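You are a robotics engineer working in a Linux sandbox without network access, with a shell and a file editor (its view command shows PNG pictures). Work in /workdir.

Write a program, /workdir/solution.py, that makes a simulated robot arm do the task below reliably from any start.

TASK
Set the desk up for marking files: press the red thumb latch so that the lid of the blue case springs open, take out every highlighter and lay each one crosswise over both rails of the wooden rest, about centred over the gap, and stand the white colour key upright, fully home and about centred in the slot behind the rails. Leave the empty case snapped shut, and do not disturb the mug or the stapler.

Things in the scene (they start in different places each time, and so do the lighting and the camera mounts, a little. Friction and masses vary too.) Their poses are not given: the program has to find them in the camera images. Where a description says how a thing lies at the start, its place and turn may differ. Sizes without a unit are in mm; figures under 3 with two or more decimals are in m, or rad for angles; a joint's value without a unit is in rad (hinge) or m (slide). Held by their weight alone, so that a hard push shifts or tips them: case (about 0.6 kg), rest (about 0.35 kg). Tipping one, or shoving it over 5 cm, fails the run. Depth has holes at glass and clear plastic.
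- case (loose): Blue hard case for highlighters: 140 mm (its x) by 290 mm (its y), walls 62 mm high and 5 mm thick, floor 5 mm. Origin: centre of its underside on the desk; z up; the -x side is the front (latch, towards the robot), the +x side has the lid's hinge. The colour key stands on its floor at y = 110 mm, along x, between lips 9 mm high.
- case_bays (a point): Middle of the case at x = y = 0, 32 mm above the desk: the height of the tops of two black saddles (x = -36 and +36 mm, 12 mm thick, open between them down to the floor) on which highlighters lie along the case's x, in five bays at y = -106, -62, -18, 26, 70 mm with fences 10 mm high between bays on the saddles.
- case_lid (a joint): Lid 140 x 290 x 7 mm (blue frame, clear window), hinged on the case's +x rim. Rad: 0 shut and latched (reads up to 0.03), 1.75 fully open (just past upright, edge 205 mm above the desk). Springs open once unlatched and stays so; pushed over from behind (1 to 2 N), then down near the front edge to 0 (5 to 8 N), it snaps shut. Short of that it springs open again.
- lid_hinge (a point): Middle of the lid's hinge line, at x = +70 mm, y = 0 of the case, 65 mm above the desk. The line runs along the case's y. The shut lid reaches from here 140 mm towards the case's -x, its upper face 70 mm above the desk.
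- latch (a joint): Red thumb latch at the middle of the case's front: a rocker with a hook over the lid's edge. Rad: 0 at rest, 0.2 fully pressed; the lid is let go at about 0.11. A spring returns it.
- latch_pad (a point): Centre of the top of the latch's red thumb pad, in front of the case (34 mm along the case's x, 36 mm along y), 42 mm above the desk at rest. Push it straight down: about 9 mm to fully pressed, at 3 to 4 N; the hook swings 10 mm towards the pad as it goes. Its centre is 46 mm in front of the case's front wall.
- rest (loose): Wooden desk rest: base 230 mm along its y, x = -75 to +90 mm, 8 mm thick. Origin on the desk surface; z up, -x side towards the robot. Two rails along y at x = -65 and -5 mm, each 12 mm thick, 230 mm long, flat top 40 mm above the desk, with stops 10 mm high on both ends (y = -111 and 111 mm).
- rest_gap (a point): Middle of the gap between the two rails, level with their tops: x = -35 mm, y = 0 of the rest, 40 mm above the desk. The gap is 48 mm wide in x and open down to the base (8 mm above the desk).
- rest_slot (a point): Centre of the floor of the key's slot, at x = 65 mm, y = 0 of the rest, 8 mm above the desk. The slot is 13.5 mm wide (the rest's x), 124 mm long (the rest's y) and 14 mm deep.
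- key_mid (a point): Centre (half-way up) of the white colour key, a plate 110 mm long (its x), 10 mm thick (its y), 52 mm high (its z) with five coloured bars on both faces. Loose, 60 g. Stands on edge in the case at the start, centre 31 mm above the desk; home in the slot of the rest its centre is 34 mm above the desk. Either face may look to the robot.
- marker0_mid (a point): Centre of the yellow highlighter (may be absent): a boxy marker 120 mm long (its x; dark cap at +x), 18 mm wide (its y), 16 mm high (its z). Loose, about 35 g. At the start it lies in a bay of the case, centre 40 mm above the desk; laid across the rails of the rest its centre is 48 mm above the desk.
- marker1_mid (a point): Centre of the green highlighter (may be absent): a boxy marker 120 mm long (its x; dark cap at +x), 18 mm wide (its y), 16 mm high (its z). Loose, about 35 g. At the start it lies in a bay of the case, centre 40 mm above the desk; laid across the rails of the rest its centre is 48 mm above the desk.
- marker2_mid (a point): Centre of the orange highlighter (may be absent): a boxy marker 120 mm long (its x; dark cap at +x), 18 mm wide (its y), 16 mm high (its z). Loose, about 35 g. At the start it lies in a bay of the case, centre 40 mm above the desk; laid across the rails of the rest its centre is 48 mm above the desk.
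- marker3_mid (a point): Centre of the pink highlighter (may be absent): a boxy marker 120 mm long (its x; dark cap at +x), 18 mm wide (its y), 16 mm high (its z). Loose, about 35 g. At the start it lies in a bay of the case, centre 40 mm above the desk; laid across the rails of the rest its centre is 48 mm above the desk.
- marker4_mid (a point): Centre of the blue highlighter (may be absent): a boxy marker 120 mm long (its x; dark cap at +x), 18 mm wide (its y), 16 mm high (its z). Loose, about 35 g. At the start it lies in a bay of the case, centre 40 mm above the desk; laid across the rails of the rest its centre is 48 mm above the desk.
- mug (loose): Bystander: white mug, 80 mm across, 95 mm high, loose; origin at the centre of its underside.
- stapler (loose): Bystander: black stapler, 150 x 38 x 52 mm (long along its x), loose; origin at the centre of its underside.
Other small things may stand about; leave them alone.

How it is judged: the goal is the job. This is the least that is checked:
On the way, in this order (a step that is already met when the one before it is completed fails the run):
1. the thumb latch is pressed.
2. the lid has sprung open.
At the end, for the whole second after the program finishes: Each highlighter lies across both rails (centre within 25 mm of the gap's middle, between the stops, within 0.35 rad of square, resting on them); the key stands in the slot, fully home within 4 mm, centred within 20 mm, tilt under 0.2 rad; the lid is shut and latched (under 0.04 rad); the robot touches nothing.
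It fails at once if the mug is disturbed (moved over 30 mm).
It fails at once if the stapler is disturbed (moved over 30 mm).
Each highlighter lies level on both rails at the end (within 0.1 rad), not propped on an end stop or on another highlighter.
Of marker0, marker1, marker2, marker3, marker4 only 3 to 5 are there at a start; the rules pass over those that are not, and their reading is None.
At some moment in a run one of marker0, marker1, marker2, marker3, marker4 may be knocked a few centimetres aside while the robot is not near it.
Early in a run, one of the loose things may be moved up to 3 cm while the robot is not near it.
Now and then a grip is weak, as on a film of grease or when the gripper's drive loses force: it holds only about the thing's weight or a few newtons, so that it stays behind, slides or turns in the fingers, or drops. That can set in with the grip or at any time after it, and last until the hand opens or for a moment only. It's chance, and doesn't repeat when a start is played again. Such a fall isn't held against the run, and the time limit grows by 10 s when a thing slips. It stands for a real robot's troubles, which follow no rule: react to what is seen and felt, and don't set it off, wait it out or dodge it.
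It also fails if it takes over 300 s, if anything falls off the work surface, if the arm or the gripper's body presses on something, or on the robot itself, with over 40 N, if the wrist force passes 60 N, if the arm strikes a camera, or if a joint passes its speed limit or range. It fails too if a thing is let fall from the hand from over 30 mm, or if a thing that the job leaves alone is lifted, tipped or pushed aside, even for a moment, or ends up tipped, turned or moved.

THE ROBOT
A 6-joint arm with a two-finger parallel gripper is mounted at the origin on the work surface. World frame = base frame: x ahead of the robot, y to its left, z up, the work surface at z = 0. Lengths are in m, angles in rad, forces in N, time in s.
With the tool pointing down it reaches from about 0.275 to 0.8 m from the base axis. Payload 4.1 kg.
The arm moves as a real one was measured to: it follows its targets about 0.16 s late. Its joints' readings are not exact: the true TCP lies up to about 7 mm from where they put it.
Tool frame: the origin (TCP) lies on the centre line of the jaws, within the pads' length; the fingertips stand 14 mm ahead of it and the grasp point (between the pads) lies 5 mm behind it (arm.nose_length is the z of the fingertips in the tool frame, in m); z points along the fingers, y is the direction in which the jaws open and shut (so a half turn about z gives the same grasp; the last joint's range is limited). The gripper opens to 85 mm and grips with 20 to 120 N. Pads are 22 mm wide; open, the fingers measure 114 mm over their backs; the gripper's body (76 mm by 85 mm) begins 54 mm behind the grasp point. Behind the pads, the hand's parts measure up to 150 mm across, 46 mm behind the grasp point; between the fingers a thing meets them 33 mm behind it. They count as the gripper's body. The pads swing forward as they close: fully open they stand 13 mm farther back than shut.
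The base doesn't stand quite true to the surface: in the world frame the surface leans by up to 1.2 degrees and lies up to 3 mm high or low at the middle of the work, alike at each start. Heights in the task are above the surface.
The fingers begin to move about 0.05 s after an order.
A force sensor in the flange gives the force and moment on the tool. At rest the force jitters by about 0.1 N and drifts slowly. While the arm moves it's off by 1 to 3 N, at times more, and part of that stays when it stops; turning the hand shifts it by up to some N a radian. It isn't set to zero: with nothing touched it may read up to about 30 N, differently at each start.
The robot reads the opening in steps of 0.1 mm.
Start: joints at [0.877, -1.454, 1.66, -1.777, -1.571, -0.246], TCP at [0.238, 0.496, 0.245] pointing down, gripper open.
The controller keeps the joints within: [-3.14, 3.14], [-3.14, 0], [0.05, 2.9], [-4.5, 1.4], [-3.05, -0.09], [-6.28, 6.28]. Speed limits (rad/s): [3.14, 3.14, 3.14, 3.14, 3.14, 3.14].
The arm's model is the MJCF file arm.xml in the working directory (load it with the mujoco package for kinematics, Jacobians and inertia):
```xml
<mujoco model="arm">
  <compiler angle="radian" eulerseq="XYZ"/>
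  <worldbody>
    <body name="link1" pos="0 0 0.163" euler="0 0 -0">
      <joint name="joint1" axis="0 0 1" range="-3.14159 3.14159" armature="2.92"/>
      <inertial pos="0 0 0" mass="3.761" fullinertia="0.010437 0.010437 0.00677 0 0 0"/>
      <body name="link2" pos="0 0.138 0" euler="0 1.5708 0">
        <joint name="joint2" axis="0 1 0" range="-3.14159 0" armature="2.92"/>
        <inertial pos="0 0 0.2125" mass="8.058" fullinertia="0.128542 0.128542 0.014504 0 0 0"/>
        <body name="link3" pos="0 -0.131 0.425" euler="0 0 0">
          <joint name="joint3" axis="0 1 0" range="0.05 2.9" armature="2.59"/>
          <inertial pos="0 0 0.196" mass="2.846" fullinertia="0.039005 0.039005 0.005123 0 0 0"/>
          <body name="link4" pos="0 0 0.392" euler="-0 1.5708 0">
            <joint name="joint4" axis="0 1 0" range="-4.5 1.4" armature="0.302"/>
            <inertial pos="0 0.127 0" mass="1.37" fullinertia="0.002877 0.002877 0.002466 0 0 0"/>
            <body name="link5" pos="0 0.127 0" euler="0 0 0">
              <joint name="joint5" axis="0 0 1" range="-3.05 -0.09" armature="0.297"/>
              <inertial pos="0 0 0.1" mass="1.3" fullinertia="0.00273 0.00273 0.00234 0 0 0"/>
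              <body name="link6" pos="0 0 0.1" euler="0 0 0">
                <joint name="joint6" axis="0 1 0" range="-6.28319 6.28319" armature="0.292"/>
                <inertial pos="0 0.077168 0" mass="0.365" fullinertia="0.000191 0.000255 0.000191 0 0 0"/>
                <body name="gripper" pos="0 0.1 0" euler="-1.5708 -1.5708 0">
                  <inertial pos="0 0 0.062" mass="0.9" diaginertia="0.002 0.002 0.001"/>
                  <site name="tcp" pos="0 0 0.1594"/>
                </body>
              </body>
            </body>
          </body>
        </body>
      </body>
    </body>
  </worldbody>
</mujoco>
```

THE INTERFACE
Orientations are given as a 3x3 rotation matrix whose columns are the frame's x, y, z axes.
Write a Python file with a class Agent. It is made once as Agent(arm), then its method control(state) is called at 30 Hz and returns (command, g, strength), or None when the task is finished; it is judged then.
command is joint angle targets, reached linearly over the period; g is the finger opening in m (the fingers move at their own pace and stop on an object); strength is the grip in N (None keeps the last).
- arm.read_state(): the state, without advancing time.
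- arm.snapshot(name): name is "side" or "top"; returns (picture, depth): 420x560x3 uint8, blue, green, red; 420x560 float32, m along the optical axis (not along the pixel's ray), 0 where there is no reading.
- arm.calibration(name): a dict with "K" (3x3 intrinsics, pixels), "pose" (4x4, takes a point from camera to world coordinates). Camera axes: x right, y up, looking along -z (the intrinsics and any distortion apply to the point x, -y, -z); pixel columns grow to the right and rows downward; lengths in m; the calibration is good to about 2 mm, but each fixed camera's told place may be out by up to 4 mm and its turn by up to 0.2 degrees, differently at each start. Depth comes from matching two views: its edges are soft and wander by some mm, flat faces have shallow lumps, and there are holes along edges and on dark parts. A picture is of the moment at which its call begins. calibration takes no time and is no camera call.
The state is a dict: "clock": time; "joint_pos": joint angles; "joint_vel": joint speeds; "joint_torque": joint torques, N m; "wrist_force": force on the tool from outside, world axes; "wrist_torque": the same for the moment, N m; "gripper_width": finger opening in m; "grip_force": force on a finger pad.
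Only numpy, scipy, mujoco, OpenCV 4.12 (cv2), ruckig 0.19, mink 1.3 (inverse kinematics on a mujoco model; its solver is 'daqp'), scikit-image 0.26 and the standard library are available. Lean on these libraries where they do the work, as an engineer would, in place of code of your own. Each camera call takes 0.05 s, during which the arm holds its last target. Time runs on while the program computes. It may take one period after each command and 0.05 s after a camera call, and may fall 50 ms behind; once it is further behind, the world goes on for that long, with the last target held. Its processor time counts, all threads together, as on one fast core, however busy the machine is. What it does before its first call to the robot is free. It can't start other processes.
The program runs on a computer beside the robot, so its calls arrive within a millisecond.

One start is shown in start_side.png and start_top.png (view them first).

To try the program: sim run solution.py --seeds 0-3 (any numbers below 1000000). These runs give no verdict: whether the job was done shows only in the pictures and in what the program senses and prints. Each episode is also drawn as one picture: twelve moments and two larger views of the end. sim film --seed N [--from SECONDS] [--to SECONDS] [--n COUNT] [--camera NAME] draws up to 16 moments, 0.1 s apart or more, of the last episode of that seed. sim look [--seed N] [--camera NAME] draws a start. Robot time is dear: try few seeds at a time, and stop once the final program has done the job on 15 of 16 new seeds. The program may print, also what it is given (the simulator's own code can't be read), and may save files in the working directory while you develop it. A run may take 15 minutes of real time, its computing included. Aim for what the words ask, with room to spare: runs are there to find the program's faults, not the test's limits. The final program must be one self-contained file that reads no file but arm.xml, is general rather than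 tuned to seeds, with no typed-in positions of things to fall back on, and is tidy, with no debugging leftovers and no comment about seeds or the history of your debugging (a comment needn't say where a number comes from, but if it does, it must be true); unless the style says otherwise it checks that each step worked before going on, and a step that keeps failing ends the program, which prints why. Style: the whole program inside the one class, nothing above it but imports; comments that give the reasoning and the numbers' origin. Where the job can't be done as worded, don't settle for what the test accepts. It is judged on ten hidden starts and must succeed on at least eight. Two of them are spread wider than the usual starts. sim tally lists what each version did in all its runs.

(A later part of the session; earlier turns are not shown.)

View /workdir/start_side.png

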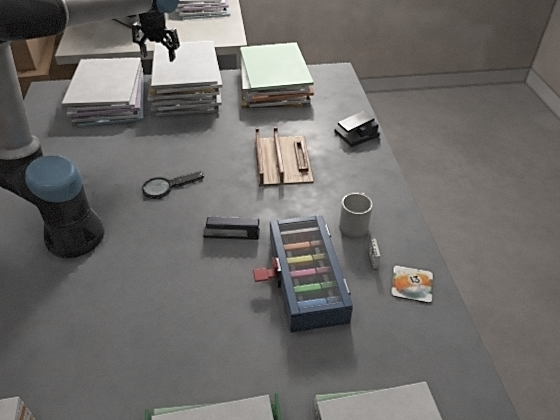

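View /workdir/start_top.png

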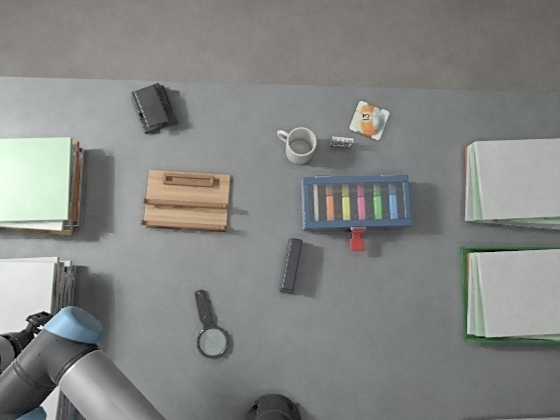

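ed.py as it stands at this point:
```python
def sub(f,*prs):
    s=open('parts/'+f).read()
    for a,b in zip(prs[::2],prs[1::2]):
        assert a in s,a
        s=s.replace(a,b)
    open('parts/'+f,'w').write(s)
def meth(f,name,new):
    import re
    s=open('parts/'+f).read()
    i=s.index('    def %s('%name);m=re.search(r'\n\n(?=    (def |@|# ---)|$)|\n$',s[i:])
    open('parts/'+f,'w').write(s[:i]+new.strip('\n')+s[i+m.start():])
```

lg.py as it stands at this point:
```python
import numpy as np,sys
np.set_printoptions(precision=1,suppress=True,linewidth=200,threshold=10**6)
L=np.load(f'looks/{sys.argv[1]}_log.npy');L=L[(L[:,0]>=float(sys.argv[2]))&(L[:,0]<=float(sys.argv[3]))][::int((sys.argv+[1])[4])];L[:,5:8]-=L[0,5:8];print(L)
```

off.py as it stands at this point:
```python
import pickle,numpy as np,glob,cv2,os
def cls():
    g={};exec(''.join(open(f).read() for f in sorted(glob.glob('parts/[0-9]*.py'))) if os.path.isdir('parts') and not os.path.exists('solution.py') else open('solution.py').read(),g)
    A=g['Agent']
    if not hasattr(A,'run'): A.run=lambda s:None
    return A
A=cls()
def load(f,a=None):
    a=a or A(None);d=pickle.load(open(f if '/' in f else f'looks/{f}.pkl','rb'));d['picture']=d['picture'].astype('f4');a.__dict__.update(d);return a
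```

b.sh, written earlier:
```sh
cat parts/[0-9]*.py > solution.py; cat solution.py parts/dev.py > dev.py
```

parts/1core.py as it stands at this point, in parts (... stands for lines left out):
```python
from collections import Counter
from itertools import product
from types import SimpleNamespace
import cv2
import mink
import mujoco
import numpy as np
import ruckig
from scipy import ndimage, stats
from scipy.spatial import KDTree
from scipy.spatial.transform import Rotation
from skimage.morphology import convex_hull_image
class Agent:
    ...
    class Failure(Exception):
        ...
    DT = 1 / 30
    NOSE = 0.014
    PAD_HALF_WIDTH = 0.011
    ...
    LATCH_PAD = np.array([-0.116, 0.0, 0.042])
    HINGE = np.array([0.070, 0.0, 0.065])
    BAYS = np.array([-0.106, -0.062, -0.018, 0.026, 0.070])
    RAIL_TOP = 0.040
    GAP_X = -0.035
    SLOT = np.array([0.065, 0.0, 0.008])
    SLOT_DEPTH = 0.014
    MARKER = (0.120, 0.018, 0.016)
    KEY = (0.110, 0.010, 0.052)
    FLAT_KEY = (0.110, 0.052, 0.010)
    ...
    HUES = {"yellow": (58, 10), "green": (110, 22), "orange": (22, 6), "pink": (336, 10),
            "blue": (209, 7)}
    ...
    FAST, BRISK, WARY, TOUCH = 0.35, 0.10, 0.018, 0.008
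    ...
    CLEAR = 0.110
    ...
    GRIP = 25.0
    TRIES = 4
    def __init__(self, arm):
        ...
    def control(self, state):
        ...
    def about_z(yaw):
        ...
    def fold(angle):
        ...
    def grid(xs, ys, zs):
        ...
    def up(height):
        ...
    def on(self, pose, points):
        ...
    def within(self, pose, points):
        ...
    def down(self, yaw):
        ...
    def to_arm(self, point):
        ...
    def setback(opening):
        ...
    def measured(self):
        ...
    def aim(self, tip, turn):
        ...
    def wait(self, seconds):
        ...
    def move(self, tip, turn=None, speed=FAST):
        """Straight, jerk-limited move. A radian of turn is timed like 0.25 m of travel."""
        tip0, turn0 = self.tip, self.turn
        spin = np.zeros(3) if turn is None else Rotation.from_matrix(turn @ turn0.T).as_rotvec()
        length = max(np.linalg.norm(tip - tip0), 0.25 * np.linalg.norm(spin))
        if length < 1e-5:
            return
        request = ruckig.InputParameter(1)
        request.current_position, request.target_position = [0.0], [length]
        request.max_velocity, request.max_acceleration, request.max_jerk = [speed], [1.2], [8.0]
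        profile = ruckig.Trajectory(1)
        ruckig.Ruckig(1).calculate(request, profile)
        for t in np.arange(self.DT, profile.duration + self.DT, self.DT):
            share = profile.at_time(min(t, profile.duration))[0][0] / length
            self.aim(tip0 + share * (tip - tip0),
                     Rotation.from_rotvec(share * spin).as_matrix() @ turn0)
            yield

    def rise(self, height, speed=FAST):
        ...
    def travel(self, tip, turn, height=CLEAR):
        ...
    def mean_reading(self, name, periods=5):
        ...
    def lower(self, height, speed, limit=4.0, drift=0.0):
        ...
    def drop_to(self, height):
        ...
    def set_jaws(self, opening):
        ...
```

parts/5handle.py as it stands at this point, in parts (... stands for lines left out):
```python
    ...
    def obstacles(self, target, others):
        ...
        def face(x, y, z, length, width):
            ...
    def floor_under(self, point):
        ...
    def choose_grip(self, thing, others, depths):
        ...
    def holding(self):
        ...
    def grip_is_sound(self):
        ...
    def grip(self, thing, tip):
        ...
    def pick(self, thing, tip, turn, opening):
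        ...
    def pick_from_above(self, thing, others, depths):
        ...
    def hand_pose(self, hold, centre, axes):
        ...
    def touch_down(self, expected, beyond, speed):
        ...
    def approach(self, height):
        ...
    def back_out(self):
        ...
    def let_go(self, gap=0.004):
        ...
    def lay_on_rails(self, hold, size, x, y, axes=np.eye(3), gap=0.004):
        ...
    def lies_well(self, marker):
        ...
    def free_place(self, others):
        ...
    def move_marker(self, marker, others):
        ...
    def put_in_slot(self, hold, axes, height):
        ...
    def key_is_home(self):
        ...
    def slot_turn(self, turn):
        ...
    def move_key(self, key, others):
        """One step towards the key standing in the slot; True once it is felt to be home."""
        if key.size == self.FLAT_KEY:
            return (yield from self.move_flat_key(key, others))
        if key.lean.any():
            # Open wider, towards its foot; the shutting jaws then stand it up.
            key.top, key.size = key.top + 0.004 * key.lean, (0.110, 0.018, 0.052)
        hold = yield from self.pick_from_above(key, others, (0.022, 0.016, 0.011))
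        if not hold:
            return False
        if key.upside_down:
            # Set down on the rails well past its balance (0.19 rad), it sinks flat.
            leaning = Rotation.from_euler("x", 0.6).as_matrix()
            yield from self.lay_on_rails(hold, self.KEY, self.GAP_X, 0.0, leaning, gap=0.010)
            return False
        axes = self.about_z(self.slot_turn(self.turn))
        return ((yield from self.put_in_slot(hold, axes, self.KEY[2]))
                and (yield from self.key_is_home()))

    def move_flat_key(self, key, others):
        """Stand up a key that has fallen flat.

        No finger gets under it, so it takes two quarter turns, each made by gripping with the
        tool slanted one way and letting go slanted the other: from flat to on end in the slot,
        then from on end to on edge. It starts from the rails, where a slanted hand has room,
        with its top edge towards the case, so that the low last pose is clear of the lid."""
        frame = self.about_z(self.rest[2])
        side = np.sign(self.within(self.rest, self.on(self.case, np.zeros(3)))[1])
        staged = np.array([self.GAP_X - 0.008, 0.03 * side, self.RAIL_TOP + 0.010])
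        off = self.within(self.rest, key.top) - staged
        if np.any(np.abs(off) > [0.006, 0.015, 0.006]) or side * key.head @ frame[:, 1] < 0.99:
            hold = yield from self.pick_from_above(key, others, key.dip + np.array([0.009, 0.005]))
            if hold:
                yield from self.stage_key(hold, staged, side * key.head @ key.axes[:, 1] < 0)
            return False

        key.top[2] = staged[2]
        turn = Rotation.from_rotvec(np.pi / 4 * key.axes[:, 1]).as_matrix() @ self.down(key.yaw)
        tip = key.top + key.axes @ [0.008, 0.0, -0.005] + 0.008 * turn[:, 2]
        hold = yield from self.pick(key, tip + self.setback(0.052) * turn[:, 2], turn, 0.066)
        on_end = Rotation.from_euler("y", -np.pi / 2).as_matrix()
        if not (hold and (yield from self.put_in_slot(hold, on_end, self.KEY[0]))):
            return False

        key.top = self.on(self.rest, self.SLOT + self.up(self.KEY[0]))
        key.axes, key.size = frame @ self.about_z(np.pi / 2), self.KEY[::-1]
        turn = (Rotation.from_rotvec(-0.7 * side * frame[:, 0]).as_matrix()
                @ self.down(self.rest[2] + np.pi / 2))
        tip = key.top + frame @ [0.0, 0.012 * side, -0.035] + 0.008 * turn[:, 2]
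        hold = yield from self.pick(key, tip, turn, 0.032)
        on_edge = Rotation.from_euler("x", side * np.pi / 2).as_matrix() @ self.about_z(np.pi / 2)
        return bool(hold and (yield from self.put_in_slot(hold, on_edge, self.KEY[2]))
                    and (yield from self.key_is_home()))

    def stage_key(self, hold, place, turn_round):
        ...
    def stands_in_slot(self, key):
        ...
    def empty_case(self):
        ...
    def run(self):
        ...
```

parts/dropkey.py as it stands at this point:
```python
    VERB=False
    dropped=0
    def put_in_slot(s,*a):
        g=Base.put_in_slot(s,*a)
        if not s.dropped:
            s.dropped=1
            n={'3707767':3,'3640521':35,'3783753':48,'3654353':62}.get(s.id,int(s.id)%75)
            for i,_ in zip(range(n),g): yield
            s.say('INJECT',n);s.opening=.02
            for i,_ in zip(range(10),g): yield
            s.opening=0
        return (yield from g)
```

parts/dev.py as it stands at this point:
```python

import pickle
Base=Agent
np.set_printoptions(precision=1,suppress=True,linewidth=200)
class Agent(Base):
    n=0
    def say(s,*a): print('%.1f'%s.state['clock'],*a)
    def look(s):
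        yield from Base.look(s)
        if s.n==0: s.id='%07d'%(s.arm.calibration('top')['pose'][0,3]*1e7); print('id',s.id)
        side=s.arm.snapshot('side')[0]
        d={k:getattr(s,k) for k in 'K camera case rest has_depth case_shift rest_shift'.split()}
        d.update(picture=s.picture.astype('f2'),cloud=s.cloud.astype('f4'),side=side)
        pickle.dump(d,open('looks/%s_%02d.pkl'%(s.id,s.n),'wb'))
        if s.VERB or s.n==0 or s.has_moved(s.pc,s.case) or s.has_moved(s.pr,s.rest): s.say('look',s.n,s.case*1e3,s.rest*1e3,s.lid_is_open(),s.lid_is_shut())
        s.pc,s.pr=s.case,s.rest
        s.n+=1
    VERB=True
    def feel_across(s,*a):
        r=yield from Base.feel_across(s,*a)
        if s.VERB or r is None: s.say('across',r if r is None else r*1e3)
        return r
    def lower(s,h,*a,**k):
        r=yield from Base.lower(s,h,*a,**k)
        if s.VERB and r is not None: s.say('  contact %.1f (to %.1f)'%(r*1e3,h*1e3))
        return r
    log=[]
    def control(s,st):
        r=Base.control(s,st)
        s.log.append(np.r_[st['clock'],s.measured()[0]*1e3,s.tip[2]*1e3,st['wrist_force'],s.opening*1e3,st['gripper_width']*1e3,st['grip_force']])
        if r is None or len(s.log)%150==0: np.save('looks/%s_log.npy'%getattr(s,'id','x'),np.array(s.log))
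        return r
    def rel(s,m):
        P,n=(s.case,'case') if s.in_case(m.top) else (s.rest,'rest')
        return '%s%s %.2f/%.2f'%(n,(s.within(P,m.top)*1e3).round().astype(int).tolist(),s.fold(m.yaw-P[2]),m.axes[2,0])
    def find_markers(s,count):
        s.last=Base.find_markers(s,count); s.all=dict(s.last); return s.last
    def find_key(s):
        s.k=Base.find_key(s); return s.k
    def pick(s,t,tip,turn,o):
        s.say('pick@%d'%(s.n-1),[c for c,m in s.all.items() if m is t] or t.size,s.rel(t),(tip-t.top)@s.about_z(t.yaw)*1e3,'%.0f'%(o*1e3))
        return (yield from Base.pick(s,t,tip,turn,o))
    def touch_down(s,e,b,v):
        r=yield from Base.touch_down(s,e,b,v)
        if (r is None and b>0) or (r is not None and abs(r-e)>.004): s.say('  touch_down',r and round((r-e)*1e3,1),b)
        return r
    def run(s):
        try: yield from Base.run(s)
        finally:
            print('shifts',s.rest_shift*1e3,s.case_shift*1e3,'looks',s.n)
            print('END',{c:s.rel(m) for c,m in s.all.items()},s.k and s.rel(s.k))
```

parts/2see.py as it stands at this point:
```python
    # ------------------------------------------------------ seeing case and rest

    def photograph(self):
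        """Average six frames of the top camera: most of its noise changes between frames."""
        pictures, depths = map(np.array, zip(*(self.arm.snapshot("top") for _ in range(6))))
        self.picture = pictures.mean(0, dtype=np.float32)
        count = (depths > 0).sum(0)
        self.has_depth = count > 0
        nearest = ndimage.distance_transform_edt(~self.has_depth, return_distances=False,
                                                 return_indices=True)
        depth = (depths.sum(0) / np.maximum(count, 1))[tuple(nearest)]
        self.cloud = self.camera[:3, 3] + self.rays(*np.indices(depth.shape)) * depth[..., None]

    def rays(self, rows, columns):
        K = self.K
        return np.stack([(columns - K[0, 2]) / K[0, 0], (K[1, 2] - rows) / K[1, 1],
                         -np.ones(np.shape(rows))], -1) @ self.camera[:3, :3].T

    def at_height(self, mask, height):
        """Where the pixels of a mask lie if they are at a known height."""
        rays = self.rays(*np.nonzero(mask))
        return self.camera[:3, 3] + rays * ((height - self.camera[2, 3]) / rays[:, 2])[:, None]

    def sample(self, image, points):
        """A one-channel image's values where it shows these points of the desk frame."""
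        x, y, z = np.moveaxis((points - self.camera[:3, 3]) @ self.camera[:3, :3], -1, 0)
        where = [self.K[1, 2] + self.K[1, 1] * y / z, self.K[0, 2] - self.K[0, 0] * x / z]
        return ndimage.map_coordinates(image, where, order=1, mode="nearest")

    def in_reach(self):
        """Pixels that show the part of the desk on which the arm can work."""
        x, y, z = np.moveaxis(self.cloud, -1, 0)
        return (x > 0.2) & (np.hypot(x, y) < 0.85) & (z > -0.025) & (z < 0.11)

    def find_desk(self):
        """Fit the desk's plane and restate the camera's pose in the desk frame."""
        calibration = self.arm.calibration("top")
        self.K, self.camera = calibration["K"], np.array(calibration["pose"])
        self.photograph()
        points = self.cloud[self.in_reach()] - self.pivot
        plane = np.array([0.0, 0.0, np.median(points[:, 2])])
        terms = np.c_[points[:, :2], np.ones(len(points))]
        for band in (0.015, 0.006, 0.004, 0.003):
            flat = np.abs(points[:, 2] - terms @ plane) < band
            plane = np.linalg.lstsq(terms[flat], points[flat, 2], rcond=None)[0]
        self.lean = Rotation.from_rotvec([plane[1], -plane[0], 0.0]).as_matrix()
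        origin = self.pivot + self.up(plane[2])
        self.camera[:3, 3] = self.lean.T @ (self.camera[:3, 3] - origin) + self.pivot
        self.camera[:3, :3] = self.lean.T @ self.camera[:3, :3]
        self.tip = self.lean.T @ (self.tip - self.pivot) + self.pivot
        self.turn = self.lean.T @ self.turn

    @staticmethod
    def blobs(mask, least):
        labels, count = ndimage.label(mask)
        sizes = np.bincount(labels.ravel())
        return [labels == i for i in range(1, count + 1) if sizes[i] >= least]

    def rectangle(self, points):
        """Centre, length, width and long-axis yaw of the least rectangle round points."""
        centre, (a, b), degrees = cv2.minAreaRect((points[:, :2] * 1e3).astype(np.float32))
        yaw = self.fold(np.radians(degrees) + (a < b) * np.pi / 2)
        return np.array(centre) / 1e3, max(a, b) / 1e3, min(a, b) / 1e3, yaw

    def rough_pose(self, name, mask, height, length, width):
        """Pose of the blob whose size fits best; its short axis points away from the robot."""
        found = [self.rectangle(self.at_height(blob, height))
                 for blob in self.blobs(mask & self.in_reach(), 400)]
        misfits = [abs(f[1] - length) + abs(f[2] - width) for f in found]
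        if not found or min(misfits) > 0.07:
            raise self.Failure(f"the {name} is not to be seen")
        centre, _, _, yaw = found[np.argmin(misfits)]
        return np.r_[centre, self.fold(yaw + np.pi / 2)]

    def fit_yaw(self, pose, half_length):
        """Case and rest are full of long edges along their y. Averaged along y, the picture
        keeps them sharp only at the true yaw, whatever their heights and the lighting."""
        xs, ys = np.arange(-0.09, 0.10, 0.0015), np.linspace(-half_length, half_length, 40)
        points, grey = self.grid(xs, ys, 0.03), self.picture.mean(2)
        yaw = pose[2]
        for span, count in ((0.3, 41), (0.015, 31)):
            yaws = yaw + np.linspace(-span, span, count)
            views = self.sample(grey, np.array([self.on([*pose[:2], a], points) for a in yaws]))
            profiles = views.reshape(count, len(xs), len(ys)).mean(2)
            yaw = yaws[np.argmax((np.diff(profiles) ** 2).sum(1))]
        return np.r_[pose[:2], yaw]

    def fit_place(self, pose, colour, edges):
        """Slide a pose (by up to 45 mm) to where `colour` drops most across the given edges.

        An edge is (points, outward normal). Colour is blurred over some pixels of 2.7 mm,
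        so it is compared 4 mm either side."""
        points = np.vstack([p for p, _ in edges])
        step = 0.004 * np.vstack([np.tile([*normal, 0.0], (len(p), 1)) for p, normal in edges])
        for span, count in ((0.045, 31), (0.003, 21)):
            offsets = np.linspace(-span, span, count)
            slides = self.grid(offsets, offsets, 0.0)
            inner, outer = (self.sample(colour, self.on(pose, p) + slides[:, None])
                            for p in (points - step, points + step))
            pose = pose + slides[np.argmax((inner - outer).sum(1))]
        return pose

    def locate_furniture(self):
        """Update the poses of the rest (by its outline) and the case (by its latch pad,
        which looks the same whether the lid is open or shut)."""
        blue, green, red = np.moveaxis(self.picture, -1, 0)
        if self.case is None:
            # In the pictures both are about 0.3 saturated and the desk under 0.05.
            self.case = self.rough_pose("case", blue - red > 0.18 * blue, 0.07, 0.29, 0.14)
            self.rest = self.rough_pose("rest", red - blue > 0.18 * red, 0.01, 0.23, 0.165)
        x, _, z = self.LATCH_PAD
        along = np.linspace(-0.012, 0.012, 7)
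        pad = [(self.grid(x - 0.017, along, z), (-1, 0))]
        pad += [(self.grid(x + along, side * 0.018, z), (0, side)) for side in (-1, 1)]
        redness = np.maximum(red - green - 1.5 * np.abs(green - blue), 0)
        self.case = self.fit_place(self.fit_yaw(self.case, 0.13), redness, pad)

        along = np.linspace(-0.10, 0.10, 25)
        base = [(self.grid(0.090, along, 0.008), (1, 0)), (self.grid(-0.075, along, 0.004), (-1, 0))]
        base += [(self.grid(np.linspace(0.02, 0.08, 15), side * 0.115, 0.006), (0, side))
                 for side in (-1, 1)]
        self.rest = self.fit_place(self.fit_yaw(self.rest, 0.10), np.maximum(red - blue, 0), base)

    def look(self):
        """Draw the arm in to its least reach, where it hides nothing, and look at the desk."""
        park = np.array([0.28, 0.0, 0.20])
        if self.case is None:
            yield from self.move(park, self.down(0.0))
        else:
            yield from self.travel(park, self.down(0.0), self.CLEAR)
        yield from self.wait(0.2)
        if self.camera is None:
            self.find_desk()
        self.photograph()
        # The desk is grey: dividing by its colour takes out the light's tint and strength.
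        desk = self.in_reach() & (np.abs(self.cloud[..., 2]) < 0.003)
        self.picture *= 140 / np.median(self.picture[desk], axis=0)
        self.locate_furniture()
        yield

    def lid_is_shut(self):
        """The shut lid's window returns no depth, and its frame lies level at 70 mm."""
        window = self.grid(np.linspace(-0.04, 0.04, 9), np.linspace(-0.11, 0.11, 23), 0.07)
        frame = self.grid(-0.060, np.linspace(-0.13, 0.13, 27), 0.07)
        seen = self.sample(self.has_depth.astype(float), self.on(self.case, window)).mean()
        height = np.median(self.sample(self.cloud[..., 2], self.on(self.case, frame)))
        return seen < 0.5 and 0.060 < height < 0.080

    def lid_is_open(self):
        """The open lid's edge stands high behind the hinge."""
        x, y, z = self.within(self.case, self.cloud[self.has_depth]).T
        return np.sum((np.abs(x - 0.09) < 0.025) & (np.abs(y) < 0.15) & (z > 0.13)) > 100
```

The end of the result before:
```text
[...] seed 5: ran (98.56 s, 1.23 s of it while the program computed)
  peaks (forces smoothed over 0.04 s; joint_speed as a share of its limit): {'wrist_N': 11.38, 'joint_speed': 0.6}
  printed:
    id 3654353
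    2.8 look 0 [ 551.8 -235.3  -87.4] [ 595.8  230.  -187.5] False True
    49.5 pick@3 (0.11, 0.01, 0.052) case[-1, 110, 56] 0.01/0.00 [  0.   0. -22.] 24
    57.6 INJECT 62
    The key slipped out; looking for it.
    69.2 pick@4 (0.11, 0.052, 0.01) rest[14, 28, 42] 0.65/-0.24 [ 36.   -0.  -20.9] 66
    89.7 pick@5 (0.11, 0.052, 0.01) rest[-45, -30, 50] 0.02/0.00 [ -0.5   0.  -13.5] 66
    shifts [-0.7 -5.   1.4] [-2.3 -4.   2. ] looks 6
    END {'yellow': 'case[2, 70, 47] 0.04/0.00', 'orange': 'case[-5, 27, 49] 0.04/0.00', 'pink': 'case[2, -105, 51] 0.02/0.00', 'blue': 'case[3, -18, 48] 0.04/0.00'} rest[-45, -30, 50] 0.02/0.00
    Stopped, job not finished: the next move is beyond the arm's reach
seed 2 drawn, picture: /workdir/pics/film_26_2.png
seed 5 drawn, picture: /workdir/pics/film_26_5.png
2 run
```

```bash
cd /workdir; python - <<'E'
from ed import *
meth('1core.py','aim','''
    def solve(self, tip, turn, joints):
        """Joint angles for a tool pose, starting from those of a pose nearby."""
        tcp = self.lean @ (tip - self.NOSE * turn[:, 2] - self.pivot) + self.pivot
        self.ik_task.set_target(mink.SE3.from_rotation_and_translation(
            mink.SO3.from_matrix(self.lean @ turn), tcp))
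        self.kinematics.update(joints)
        for _ in range(20):
            step = mink.solve_ik(self.kinematics, [self.ik_task], 1.0, "daqp", damping=1e-6)
            self.kinematics.integrate_inplace(step, 1.0)
            if np.linalg.norm(self.ik_task.compute_error(self.kinematics)) < 1e-5:
                return self.kinematics.q.copy()
        raise self.Failure(f"{tip.round(3)} is beyond the arm's reach")

    def aim(self, tip, turn):
        self.joints = self.solve(tip, turn, self.joints)
        self.tip, self.turn = tip, turn
''')
sub('1core.py',"""        for t in np.arange(self.DT, profile.duration + self.DT, self.DT):
            share = profile.at_time(min(t, profile.duration))[0][0] / length
            self.aim(tip0 + share * (tip - tip0),
                     Rotation.from_rotvec(share * spin).as_matrix() @ turn0)
            yield
""","""
        def pose_at(t):
            share = profile.at_time(min(t, profile.duration))[0][0] / length
            return tip0 + share * (tip - tip0), Rotation.from_rotvec(share * spin).as_matrix() @ turn0

        # Preview the move coarsely; slow it if a joint would pass 2 of its 3.14 rad/s.
        path = [self.joints]
        for t in np.linspace(0.1, 1.0, 10) * profile.duration:
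            path.append(self.solve(*pose_at(t), path[-1]))
        fastest = np.abs(np.diff(path, axis=0)).max() / (0.1 * profile.duration)
        step = self.DT / max(fastest / 2.0, 1.0)
        for t in np.arange(step, profile.duration + step, step):
            self.aim(*pose_at(t))
            yield
""")
sub('5handle.py',"""        if not (hold and (yield from self.put_in_slot(hold, on_end, self.KEY[0]))):
""","""        if not hold:
            return False
        # Turned at once: slanted as it is, the hand may not reach as far as the slot.
        yield from self.rise(0.15)
        yield from self.move(self.tip, self.hand_pose(hold, self.SLOT, on_end)[1])
        if not (yield from self.put_in_slot(hold, on_end, self.KEY[0])):
""")
sub('dev.py',"VERB=True","VERB=False",
"        s.say('pick@","        if not(s.in_case(t.top) and abs(s.fold(t.yaw-s.case[2]))<.06 and np.linalg.norm((tip-t.top)[:2])<.001 and abs(t.axes[2,0])<.01 and min(abs(t.top[2]-.048),abs(t.top[2]-.057)+(t.size!=s.KEY))<.004): s.say('pick@")
E
sh b.sh; rm looks/*_1?.pkl; cat dev.py parts/dropkey.py > dev2.py;sim run dev2.py --seeds 5; sim run dev.py --seeds 10-15; df -h . | tail -1
```

```text
seed 5: ran (211.82 s, 4.18 s of it while the program computed)
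  peaks (forces smoothed over 0.04 s; joint_speed as a share of its limit): {'wrist_N': 26.76, 'joint_speed': 0.64}
  printed:
    id 3654353
    2.7 look 0 [ 551.8 -235.3  -87.4] [ 595.8  230.  -187.5] False True
    57.5 INJECT 62
    The key slipped out; looking for it.
    69.1 pick@4 (0.11, 0.052, 0.01) rest[-54, 21, 49] 0.11/0.00 [ 0.   0.  -9.2] 66
    88.3 pick@5 (0.11, 0.052, 0.01) rest[-46, -30, 50] 0.01/0.00 [ -0.5  -0.  -13.5] 66
    105.2 pick@5 (0.052, 0.01, 0.11) rest[65, 0, 118] 0.01/0.00 [ -0.   -6.8 -41.1] 32
    144.9   touch_down -7.2 0.008
    Done: key home, 4 highlighters on the rails, case shut.
    shifts [-0.7 -5.   1.4] [-2. -4.  2.] looks 12
    END {'yellow': 'rest[-35, -81, 56] 0.00/0.00', 'orange': 'rest[-32, 26, 56] 0.00/0.00', 'pink': 'rest[-37, 78, 56] 0.01/0.00', 'blue': 'rest[-38, -27, 55] 0.00/0.00'} rest[63, 0, 62] -1.57/0.00
seed 5 drawn, picture: /workdir/pics/film_27_5.png
1 run
seed 10: ran (151.42 s, 2.92 s of it while the program computed)
  peaks (forces smoothed over 0.04 s; joint_speed as a share of its limit): {'wrist_N': 25.61, 'joint_speed': 0.49}
  printed:
    id 3910756
    2.8 look 0 [ 616.3  223.5 -138.7] [ 592.  -221.5  136.1] False True
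    Done: key home, 4 highlighters on the rails, case shut.
    shifts [-3.6 -6.2  2.3] [-0.6 -6.   0.2] looks 10
    END {'green': 'rest[-34, -77, 57] 0.01/0.00', 'orange': 'rest[-31, 28, 57] 0.02/0.00', 'pink': 'rest[-38, 81, 56] 0.00/0.00', 'blue': 'rest[-34, -25, 56] 0.02/0.00'} rest[63, 4, 61] -1.55/0.00
seed 11: ran (144.31 s, 3.44 s of it while the program computed)
  peaks (forces smoothed over 0.04 s; joint_speed as a share of its limit): {'wrist_N': 26.29, 'joint_speed': 0.51}
  printed:
    id 3623912
    2.8 look 0 [ 458.2  273.  -186.6] [ 460.1 -140.3 -147.2] False True
    The grip is weak or empty; looking again.
    Done: key home, 3 highlighters on the rails, case shut.
    shifts [ 1.8 -3.6  0.7] [ 5.8 -1.4  0.4] looks 10
    END {'yellow': 'rest[-37, 2, 57] 0.02/0.00', 'orange': 'rest[-30, -56, 55] -0.01/0.00', 'blue': 'rest[-40, 56, 57] 0.01/0.00'} rest[63, 3, 59] -1.56/0.00
seed 12: ran (166.55 s, 3.77 s of it while the program computed)
  peaks (forces smoothed over 0.04 s; joint_speed as a share of its limit): {'wrist_N': 27.95, 'joint_speed': 0.53}
  printed:
    id 3740709
    2.8 look 0 [ 568.3 -204.3 -129.3] [ 565.2  277.5 -158.8] False True
    63.4   touch_down -4.9 0.008
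    Done: key home, 5 highlighters on the rails, case shut.
    shifts [ 0.6 -7.3  1. ] [-1.3 -7.7  2.3] looks 11
    END {'yellow': 'rest[-34, 40, 55] 0.01/0.00', 'green': 'rest[-35, -80, 54] 0.03/0.00', 'orange': 'rest[-30, -1, 57] 0.00/0.00', 'pink': 'rest[-38, -41, 56] 0.00/0.00', 'blue': 'rest[-33, 79, 55] 0.01/0.00'} rest[64, 0, 60] -1.56/0.00
seed 13: ran (157.07 s, 3.75 s of it while the program computed)
  peaks (forces smoothed over 0.04 s; joint_speed as a share of its limit): {'wrist_N': 26.35, 'joint_speed': 0.52}
  printed:
    id 3894808
    2.8 look 0 [ 524.  -152.7  -96.1] [ 568.6  283.4 -200.9] False True
    The grip is weak or empty; looking again.
    Done: key home, 4 highlighters on the rails, case shut.
    shifts [-6.5 -9.6  0.7] [-9.2 -6.6  2.6] looks 11
    END {'yellow': 'rest[-36, 26, 56] -0.04/0.00', 'green': 'rest[-34, 78, 57] 0.02/0.00', 'orange': 'rest[-31, -80, 56] 0.03/0.00', 'blue': 'rest[-40, -27, 56] -0.03/0.00'} rest[64, 1, 60] -1.56/0.00
seed 14: ran (173.42 s, 4.21 s of it while the program computed)
  peaks (forces smoothed over 0.04 s; joint_speed as a share of its limit): {'wrist_N': 25.68, 'joint_speed': 0.49}
  printed:
    id 3859364
    2.7 look 0 [558.  -93.2 147.1] [568.1 333.8  90.1] False True
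    49.0 pick@3 (0.11, 0.01, 0.052) case[-2, 110, 53] 0.00/0.00 [ -0.  -0. -22.] 20
    Done: key home, 5 highlighters on the rails, case shut.
    shifts [ 4.8 -7.5  2. ] [-0.2 -7.7  2.3] looks 11
    END {'yellow': 'rest[-34, 77, 57] 0.02/0.00', 'green': 'rest[-33, 39, 55] -0.01/0.00', 'orange': 'rest[-34, -2, 56] 0.05/0.00', 'pink': 'rest[-35, -42, 55] 0.01/0.00', 'blue': 'rest[-39, -81, 56] -0.00/0.00'} rest[63, 4, 58] -1.54/0.00
seed 15: ran (134.03 s, 2.55 s of it while the program computed)
  peaks (forces smoothed over 0.04 s; joint_speed as a share of its limit): {'wrist_N': 27.95, 'joint_speed': 0.51}
  printed:
    id 3607276
    2.8 look 0 [ 439.4  288.5 -181.2] [ 434.3 -193.3  -59.6] False True
    Done: key home, 3 highlighters on the rails, case shut.
    shifts [-2.8 -5.3  1. ] [ 2.5 -6.  -0.9] looks 9
    END {'yellow': 'rest[-37, 0, 56] -0.02/0.00', 'green': 'rest[-37, -55, 56] -0.02/0.00', 'blue': 'rest[-38, 56, 55] 0.01/0.00'} rest[64, 2, 60] -1.56/-0.00
seed 10 drawn, picture: /workdir/pics/film_33_10.png
seed 11 drawn, picture: /workdir/pics/film_33_11.png
seed 12 drawn, picture: /workdir/pics/film_33_12.png
seed 13 drawn, picture: /workdir/pics/film_33_13.png
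seed 14 drawn, picture: /workdir/pics/film_33_14.png
seed 15 drawn, picture: /workdir/pics/film_33_15.png
6 run
/dev/vda        252G  3.3G   78G   5% /
```

```bash
cd /workdir; python lg.py 3740709 54 64 20; python - <<'E'
from ed import *
sub('2see.py',"""        \"\"\"Draw the arm in to its least reach, where it hides nothing, and look at the desk.\"\"\"
        park = np.array([0.28, 0.0, 0.20])
""","""        \"\"\"Draw the arm in to its least reach and look at the desk. Swung to the left, the
        offset wrist lies behind the hand, and nothing beyond x = 0.27 is hidden.\"\"\"
        park = self.about_z(0.55) @ [0.285, 0.0, 0.20]
""")
E
sh b.sh; cat > parts/dropm.py <<'E'
    nl=0
    def lay_on_rails(s,hold,size,x,y,*a,**k):
        s.nl+=1;r=np.random.default_rng(int(s.id)+s.nl)
        if s.nl==2:
            g=Base.lay_on_rails(s,hold,size,x,y);n=r.integers(12,70)
            for i,_ in zip(range(n),g): yield
            s.say('INJECT drop',n);s.opening=.026
            for i,_ in zip(range(10),g): yield
            s.opening=0
            yield from g
        elif s.nl==4:
            t=r.uniform(0,6.28);dx,dy,da=.03*np.cos(t),.02*np.sin(t),r.uniform(-.6,.6);s.say('INJECT skew',np.r_[dx,dy,da]*1e3)
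            yield from Base.lay_on_rails(s,hold,size,x+dx,y+dy,s.about_z(da))
        else: yield from Base.lay_on_rails(s,hold,size,x,y,*a,**k)
E
cat dev.py parts/dropm.py > dev3.py; sim run dev3.py --seeds 20-25
```

```text
[[  54.   579.8 -103.    31.5   31.5    0.     0.     0.     0.    20.     0. ]
 [  54.7  579.6 -103.    32.5   43.1   -0.4    0.    -1.3    0.     9.5   27.7]
 [  55.4  579.6 -102.9   53.8   74.4   -1.1    0.6   -2.5    0.     9.5   27.7]
 [  56.   579.9 -102.5  140.2  141.    -0.6    0.1   -0.7    0.     9.5   27.7]
 [  56.7  602.6   57.5  141.   141.     0.3   -0.1   -0.8    0.     9.5   27.7]
 [  57.4  628.7  252.9  140.9  141.    -0.5    1.    -0.8    0.     9.5   27.7]
 [  58.   629.6  260.3  140.9  141.    -0.2    0.4   -1.3    0.     9.5   27.6]
 [  58.7  629.6  260.3  140.9  141.    -0.8   -1.4   -1.3    0.     9.5   27.6]
 [  59.4  630.   260.4  112.8   77.8   -2.1   -1.3    0.2    0.     9.5   27.6]
 [  60.   629.6  260.3   66.9   66.6   -0.9   -1.    -0.3    0.     9.5   27.6]
 [  60.7  629.5  260.3   59.2   59.    -1.4   -1.9   -1.     0.     9.5   27.6]
 [  61.4  629.6  260.3   55.9   53.8   -1.7   -1.2   -0.9    0.     9.5   27.6]
 [  62.   629.6  260.3   47.9   45.8   -0.9   -1.7   -0.4    0.     9.5   27.6]
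 [  62.7  629.6  260.3   39.9   37.8   -0.9   -1.3   -1.     0.     9.5   27.6]
 [  63.4  629.7  260.3   34.3   34.7   -1.2   -1.4   -0.     0.     9.5   27.7]]
seed 20: ran (187.08 s, 4.17 s of it while the program computed)
  peaks (forces smoothed over 0.04 s; joint_speed as a share of its limit): {'wrist_N': 26.18, 'joint_speed': 0.63}
  printed:
    id 3867244
    2.4 look 0 [ 486.9 -229.     8.7] [479.6 233.1 191.9] False True
    17.3 across None
    20.4 look 1 [ 487.2 -229.9    1.7] [479.6 209.4 188.9] False True
    115.2 INJECT drop 44
    It slipped out on the way; looking for it.
    133.9 pick@8 ['blue'] rest[-43, -233, 17] 1.01/0.00 [ -0.   -0.  -14.1] 32
    139.0   touch_down 5.4 0.0
    A finger landed on something; looking again.
    142.3 pick@9 ['blue'] rest[-42, -233, 18] 1.02/0.00 [ 12.   -0.  -14.1] 32
    148.5 INJECT skew [   4.3  -19.8 -512.4]
    153.9   touch_down 6.6 0.008
    157.3 pick@10 ['blue'] rest[-31, -76, 55] -0.48/0.00 [ 0.   0.  -9.1] 32
    Done: key home, 3 highlighters on the rails, case shut.
    shifts [-0.  -1.5  1.7] [-3.4 -1.6  1.3] looks 13
    END {'yellow': 'rest[-37, 0, 57] 0.02/0.00', 'green': 'rest[-35, 55, 57] 0.03/0.00', 'blue': 'rest[-34, -56, 54] -0.00/0.00'} rest[63, 2, 59] -1.55/0.00
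seed 21: ran (197.01 s, 5.04 s of it while the program computed)
  peaks (forces smoothed over 0.04 s; joint_speed as a share of its limit): {'wrist_N': 25.26, 'joint_speed': 0.63}
  printed:
    id 3864906
    2.4 look 0 [ 508.1  332.3 -165.6] [ 499.8  -86.  -156.4] False True
    96.4 INJECT drop 45
    It slipped out on the way; looking for it.
    123.0 INJECT skew [  12.5   18.2 -557.3]
    132.9 pick@8 ['yellow'] rest[-23, 46, 54] -0.55/0.00 [-0.   0.  -9.1] 32
    148.1 pick@9 ['blue'] rest[-69, 192, 16] -0.11/0.00 [  0.    0.  -12.8] 32
    The grip is weak or empty; looking again.
    157.4 pick@10 ['blue'] rest[-70, 192, 16] -0.09/0.00 [  0.    0.  -13.4] 32
    The grip is weak or empty; looking again.
    166.4 pick@11 ['blue'] rest[-68, 194, 15] -0.08/0.00 [  0.    0.  -12.6] 32
    Done: key home, 4 highlighters on the rails, case shut.
    shifts [-5.3 -8.5  1.3] [-1.7 -8.7 -0.1] looks 14
    END {'yellow': 'rest[-39, 27, 55] -0.00/0.00', 'orange': 'rest[-32, -25, 56] -0.02/0.00', 'pink': 'rest[-37, -78, 55] -0.02/0.00', 'blue': 'rest[-34, 80, 56] -0.00/0.00'} rest[64, 2, 60] 1.57/0.00
seed 22: ran (191.83 s, 3.82 s of it while the program computed)
  peaks (forces smoothed over 0.04 s; joint_speed as a share of its limit): {'wrist_N': 28.36, 'joint_speed': 0.63}
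  printed:
    id 3605642
    2.4 look 0 [ 527.5 -107.7   56.5] [522.2 285.5 133.4] False True
    23.7 look 1 [ 527.5 -107.7   55.5] [539.9 275.  136.4] False True
    85.6   touch_down -4.8 0.008
    115.9 INJECT drop 45
    It slipped out on the way; looking for it.
    The grip is weak or empty; looking again.
    145.3 pick@9 ['yellow'] rest[-43, -153, 16] 0.07/0.00 [  0.    0.  -13.4] 32
    151.3 INJECT skew [  -7.2   19.4 -465.6]
    159.6 pick@10 ['yellow'] rest[-40, -38, 57] -0.47/0.00 [ 18.   -0.  -14.1] 32
    172.4   touch_down 7.9 0.008
    Done: key home, 3 highlighters on the rails, case shut.
    shifts [ 3.  -3.3  1. ] [-0.7 -2.4  2.2] looks 13
    END {'yellow': 'rest[-34, -58, 57] -0.01/0.00', 'orange': 'rest[-30, 54, 56] -0.02/0.00', 'blue': 'rest[-33, -2, 56] -0.21/0.00'} rest[62, 0, 58] -1.57/0.00
seed 23: ran (204.94 s, 5.11 s of it while the program computed)
  peaks (forces smoothed over 0.04 s; joint_speed as a share of its limit): {'wrist_N': 26.56, 'joint_speed': 0.64}
  printed:
    id 3769330
    2.4 look 0 [ 499.   294.8 -156.5] [ 495.  -132.  -116.4] False True
    89.1   touch_down -5.6 0.008
    The grip is weak or empty; looking again.
    110.3 INJECT drop 49
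    It slipped out on the way; looking for it.
    138.3 INJECT skew [ -5.6  19.7 316.4]
    148.4 pick@9 ['blue'] rest[-36, 49, 55] 0.30/0.00 [  0.    0.  -14.1] 28
    The grip is weak or empty; looking again.
    158.7 pick@10 ['blue'] rest[-36, 49, 54] 0.30/0.00 [  0.    0.  -14.1] 28
    174.0 pick@11 ['yellow'] rest[-76, 166, 17] 0.66/0.00 [ 36.   -0.  -14.1] 32
    Done: key home, 4 highlighters on the rails, case shut.
    shifts [-1.4 -3.1  1.2] [ 0.1 -2.3  0.7] looks 14
    END {'yellow': 'rest[-36, 81, 56] 0.01/0.00', 'green': 'rest[-35, -78, 55] 0.02/0.00', 'pink': 'rest[-34, -25, 54] -0.02/0.00', 'blue': 'rest[-35, 28, 54] 0.01/0.00'} rest[63, 3, 59] 1.57/0.00
seed 24: ran (231.77 s, 6.45 s of it while the program computed)
  peaks (forces smoothed over 0.04 s; joint_speed as a share of its limit): {'wrist_N': 24.86, 'joint_speed': 0.62}
  printed:
    id 3774883
    2.4 look 0 [ 577.9 -270.     4.5] [ 565.2  161.  -162.8] False True
    94.3 INJECT drop 31
    It slipped out on the way; looking for it.
    98.5 pick@6 ['yellow'] case[-5, -5, 61] -0.19/-0.14 [ 0.   0.  -9.1] 32
    The grip is weak or empty; looking again.
    108.6 pick@7 ['yellow'] case[-5, -3, 60] -0.22/-0.12 [ 0.   0.  -9.1] 32
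    The grip is weak or empty; looking again.
    118.5 pick@8 ['yellow'] case[-4, -2, 60] -0.25/-0.12 [-6.  -0.  -8.4] 32
    The grip is weak or empty; looking again.
    128.3 pick@9 ['yellow'] case[-3, -1, 61] -0.27/0.00 [ 0.   0.  -9.1] 32
    The grip is weak or empty; looking again.
    138.5 pick@10 ['yellow'] case[-3, -1, 60] -0.28/-0.11 [ 0.   0.  -9.1] 32
    150.2   touch_down 6.3 0.008
    160.5 INJECT skew [ 28.2   6.9 -85.9]
    169.3 pick@12 ['blue'] rest[-9, -33, 55] -0.06/0.00 [ 0.   0.  -9.1] 32
    Done: key home, 5 highlighters on the rails, case shut.
    shifts [  4.1 -11.1   1.2] [ 0.2 -8.8  3. ] looks 17
    END {'yellow': 'rest[-28, 34, 57] -0.04/0.00', 'green': 'rest[-34, -80, 56] 0.00/0.00', 'orange': 'rest[-32, 78, 58] 0.02/0.00', 'pink': 'rest[-34, -7, 54] 0.01/0.00', 'blue': 'rest[-35, -44, 57] 0.00/0.00'} rest[64, 0, 60] -1.54/0.00
seed 25: ran (163.77 s, 4.02 s of it while the program computed)
  peaks (forces smoothed over 0.04 s; joint_speed as a share of its limit): {'wrist_N': 12.66, 'joint_speed': 0.63}
  printed:
    id 3624987
    2.3 look 0 [553.5 129.5 -52.9] [ 546.1 -299.7  116.2] False True
    24.1 look 1 [553.5 129.8 -49.9] [ 562.  -312.3  116.2] False True
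    118.0 INJECT drop 31
    It slipped out on the way; looking for it.
    122.9 pick@7 ['yellow'] case[0, -87, 60] 0.02/0.00 [ -0.    2.  -14.1] 24
    127.2   touch_down 12.6 0.0
    A finger landed on something; looking again.
    130.6 pick@8 ['yellow'] case[2, -86, 60] 0.02/0.00 [-12.    2.  -14.1] 24
    134.9   touch_down 12.0 0.0
    A finger landed on something; looking again.
    138.1 pick@9 ['yellow'] case[2, -86, 61] 0.02/0.00 [ 12.    2.  -14.1] 24
    142.6   touch_down 11.9 0.0
    A finger landed on something; looking again.
    145.9 pick@10 ['yellow'] case[2, -87, 60] 0.02/0.00 [-24.    2.  -14.1] 24
    150.2   touch_down 12.5 0.0
    A finger landed on something; looking again.
    153.4 pick@11 ['yellow'] case[1, -87, 60] 0.02/0.00 [ 24.    2.  -14.1] 24
    158.2   touch_down 12.5 0.0
    A finger landed on something; looking again.
    shifts [-2.4 -4.6  1.6] [ 1.8 -4.3  0.4] looks 13
    END {'yellow': 'case[2, -86, 61] 0.03/0.00', 'green': 'rest[-33, -78, 57] 0.01/0.00', 'orange': 'case[-5, 70, 47] -0.00/0.00', 'pink': 'case[-3, -107, 49] 0.02/0.00', 'blue': 'case[-5, 26, 47] 0.04/0.00'} rest[63, 5, 59] -1.55/0.00
    Stopped, job not finished: no success after 6 tries: yellow
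seed 20 drawn, picture: /workdir/pics/film_39_20.png
seed 21 drawn, picture: /workdir/pics/film_39_21.png
seed 22 drawn, picture: /workdir/pics/film_39_22.png
seed 23 drawn, picture: /workdir/pics/film_39_23.png
seed 24 drawn, picture: /workdir/pics/film_39_24.png
seed 25 drawn, picture: /workdir/pics/film_39_25.png
6 run
```

```bash
cd /workdir; cat > gl.py <<'E'
import numpy as np,sys
for id in sys.argv[1:]:
  L=np.load(f'looks/{id}_log.npy');print(id)
  for i in np.nonzero((L[1:,8]==0)&(L[:-1,8]>0))[0]:
    j=i+1
    while j<len(L) and L[j,8]==0:j+=1
    if L[i,0]>55:print('  %.1f z%.1f'%(L[i,0],L[i,3]),' '.join('%.1f/%.0f'%tuple(L[k,9:11]) for k in list(range(i+6,min(j,i+48),5))+[j-1]))
E
python gl.py 3864906 3774883 3605642; python lg.py 3867244 137.5 139.2 4
python - <<'E'
from off import *
r=[]
for f,s in(('3774883_06',np.s_[165:265,310:460]),('3624987_07',np.s_[165:265,160:310]),('3605642_12',np.s_[165:265,110:260])):
    r.append(np.clip(load(f).picture[s],0,255).astype('u1'))
cv2.imwrite('a.png',cv2.resize(np.hstack(r),None,fx=4,fy=4,interpolation=cv2.INTER_CUBIC))
E
```

View /workdir/a.png

```text
3864906
  64.8 z81.7 5.5/0 0.0/0 0.0/0 0.0/0 0.0/0 0.0/0 0.0/0 0.0/0 0.0/0 0.0/0
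  76.6 z35.9 17.3/27 17.3/26 17.3/26 17.3/26 17.3/26 17.3/26 17.3/26 17.3/26 17.3/26 17.3/26
  93.6 z35.1 17.3/27 17.3/27 17.3/27 17.3/27 17.3/26 17.3/26 17.3/26 17.3/26 17.3/26 17.3/26
  96.7 z113.5 10.2/0 0.0/0 0.0/0 0.0/0 0.0/0 0.0/0 0.0/0 0.0/0 0.0/0 0.0/0
  105.8 z36.1 17.3/27 17.3/27 17.3/27 17.3/27 17.3/26 17.3/26 17.3/26 17.3/26 17.3/26 17.3/26
  121.8 z34.8 17.3/26 17.3/26 17.3/26 17.3/26 17.3/26 17.3/26 17.3/26 17.3/26 17.3/26 17.3/26
  137.8 z46.4 17.2/28 17.2/27 17.2/27 17.2/27 17.2/27 17.2/27 17.2/27 17.2/27 17.2/27 17.2/27
  152.7 z3.6 17.3/25 17.3/25 17.3/25 17.8/9 17.9/2 17.9/1 0.0/0 0.0/0
  162.0 z3.6 17.3/25 17.3/25 18.0/2 18.0/2 18.0/2 18.0/2
  170.9 z3.6 17.3/25 17.3/25 17.3/25 17.3/25 17.3/25 17.3/25 17.3/25 17.3/25 17.3/25 17.3/25
  181.3 z200.0 9.5/0 0.0/0 0.0/0 0.0/0 0.0/0 0.0/0 0.0/0 0.0/0 0.0/0 0.0/0
3774883
  64.1 z81.6 5.6/0 0.0/0 0.0/0 0.0/0 0.0/0 0.0/0 0.0/0 0.0/0 0.0/0 0.0/0
  75.5 z39.1 17.2/28 17.2/28 17.2/28 17.2/28 17.2/28 17.2/28 17.2/28 17.2/28 17.2/28 17.2/28
  92.0 z39.1 17.2/27 17.2/27 17.2/27 17.2/27 17.2/27 17.2/27 17.2/27 17.2/27 17.2/27 17.2/27
  94.6 z113.0 10.2/0 0.0/0 0.0/0 0.0/0 0.0/0 0.0/0 0.0/0 0.0/0 0.0/0 0.0/0
  103.3 z54.7 18.8/17 18.8/17 18.8/17 18.8/17 18.8/17 18.8/17
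  113.3 z54.3 19.9/17 19.9/17 19.9/17 19.9/17 19.9/17 19.9/17
  123.1 z54.5 20.4/17 20.4/17 20.4/17 20.4/17 20.4/17 20.4/17
  132.9 z54.9 18.6/18 18.3/18 18.3/18 18.3/18 15.0/19 0.0/0 0.0/0 0.0/0
  143.3 z54.1 19.2/18 19.1/18 19.1/18 19.1/18 18.7/23 18.7/21 18.7/21 18.7/21 18.7/21 18.7/22
  159.2 z37.7 17.3/27 17.3/27 17.3/27 17.3/27 17.3/27 17.3/27 17.3/27 17.3/27 17.3/27 17.3/27
  173.6 z47.3 17.2/28 17.2/28 17.2/28 17.2/28 17.2/28 17.2/28 17.2/28 17.2/28 17.2/28 17.2/28
  188.7 z37.7 17.3/27 17.3/27 17.3/27 17.3/27 17.3/27 17.3/27 17.3/27 17.3/27 17.3/27 17.3/27
  204.5 z36.2 17.3/27 17.3/27 17.3/27 17.3/27 17.3/27 17.3/27 17.3/27 17.3/27 17.3/27 17.3/27
  214.3 z200.1 9.5/0 0.0/0 0.0/0 0.0/0 0.0/0 0.0/0 0.0/0 0.0/0 0.0/0 0.0/0
3605642
  75.5 z31.3 9.5/29 9.5/29 9.5/29 9.5/29 9.5/29 9.5/29 9.5/29 9.5/29 9.5/29 9.5/29
  86.9 z81.3 5.6/0 0.0/0 0.0/0 0.0/0 0.0/0 0.0/0 0.0/0 0.0/0 0.0/0 0.0/0
  98.0 z37.8 17.2/27 17.2/27 17.2/27 17.2/27 17.2/27 17.2/27 17.2/27 17.2/27 17.2/27 17.2/27
  113.1 z36.7 17.3/27 17.3/26 17.3/26 17.3/26 17.3/26 17.3/26 17.3/26 17.3/26 17.3/26 17.3/26
  116.2 z113.0 10.2/0 0.0/0 0.0/0 0.0/0 0.0/0 0.0/0 0.0/0 0.0/0 0.0/0 0.0/0
  124.4 z36.7 17.3/26 17.3/26 17.7/13 17.7/13 17.7/13 17.7/13
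  134.8 z36.4 17.5/24 17.4/25 17.4/25 17.4/25 17.4/25 17.4/25 17.4/25 17.4/25 17.4/25 17.4/25
  150.0 z4.4 17.3/26 17.3/26 17.3/26 17.3/26 17.3/26 17.3/26 17.3/26 17.3/26 17.3/26 17.3/26
  164.0 z44.0 17.3/27 17.3/26 17.3/26 17.3/26 17.3/26 17.3/26 17.3/26 17.3/26 17.3/26 17.1/32
  175.6 z200.1 9.3/0 0.0/0 0.0/0 0.0/0 0.0/0 0.0/0 0.0/0 0.0/0 0.0/0 0.0/0
[[137.5 480.6 -29.2  23.   19.8   0.    0.    0.   32.   32.    0. ]
 [137.7 480.6 -29.2  20.6  17.4  -0.1  -0.7   0.2  32.   32.    0. ]
 [137.8 480.6 -29.2  18.2  15.    0.   -0.8  -0.3  32.   32.    0. ]
 [137.9 480.6 -29.2  15.8  12.6  -0.8  -0.4   0.5  32.   32.    0. ]
 [138.1 480.6 -29.2  13.4  10.2  -0.5  -1.1  -0.   32.   32.    0. ]
 [138.2 480.6 -29.2  11.    7.8  -1.4  -0.7   0.2  32.   32.    0.5]
 [138.3 480.8 -29.3  10.   11.4  -2.    0.8   6.9  32.   32.    3. ]
 [138.4 480.7 -29.2  11.1  11.4  -0.9   0.1   0.3  32.   32.    0.3]
 [138.6 480.7 -29.2  11.4  10.5  -0.4   0.1  -0.3  32.   32.    0.1]
 [138.7 480.7 -29.2  10.8   8.1  -0.5  -0.1   1.1  32.   32.    0.8]
 [138.8 481.  -29.4   9.6  11.   -3.1  -0.2  15.   32.   32.    6.1]
 [139.  480.9 -29.2  10.6  11.    0.5   0.4   1.   32.   32.    1. ]
 [139.1 480.7 -29.2  11.1  16.7  -0.1   0.3  -0.6  32.   32.    0.2]]
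```

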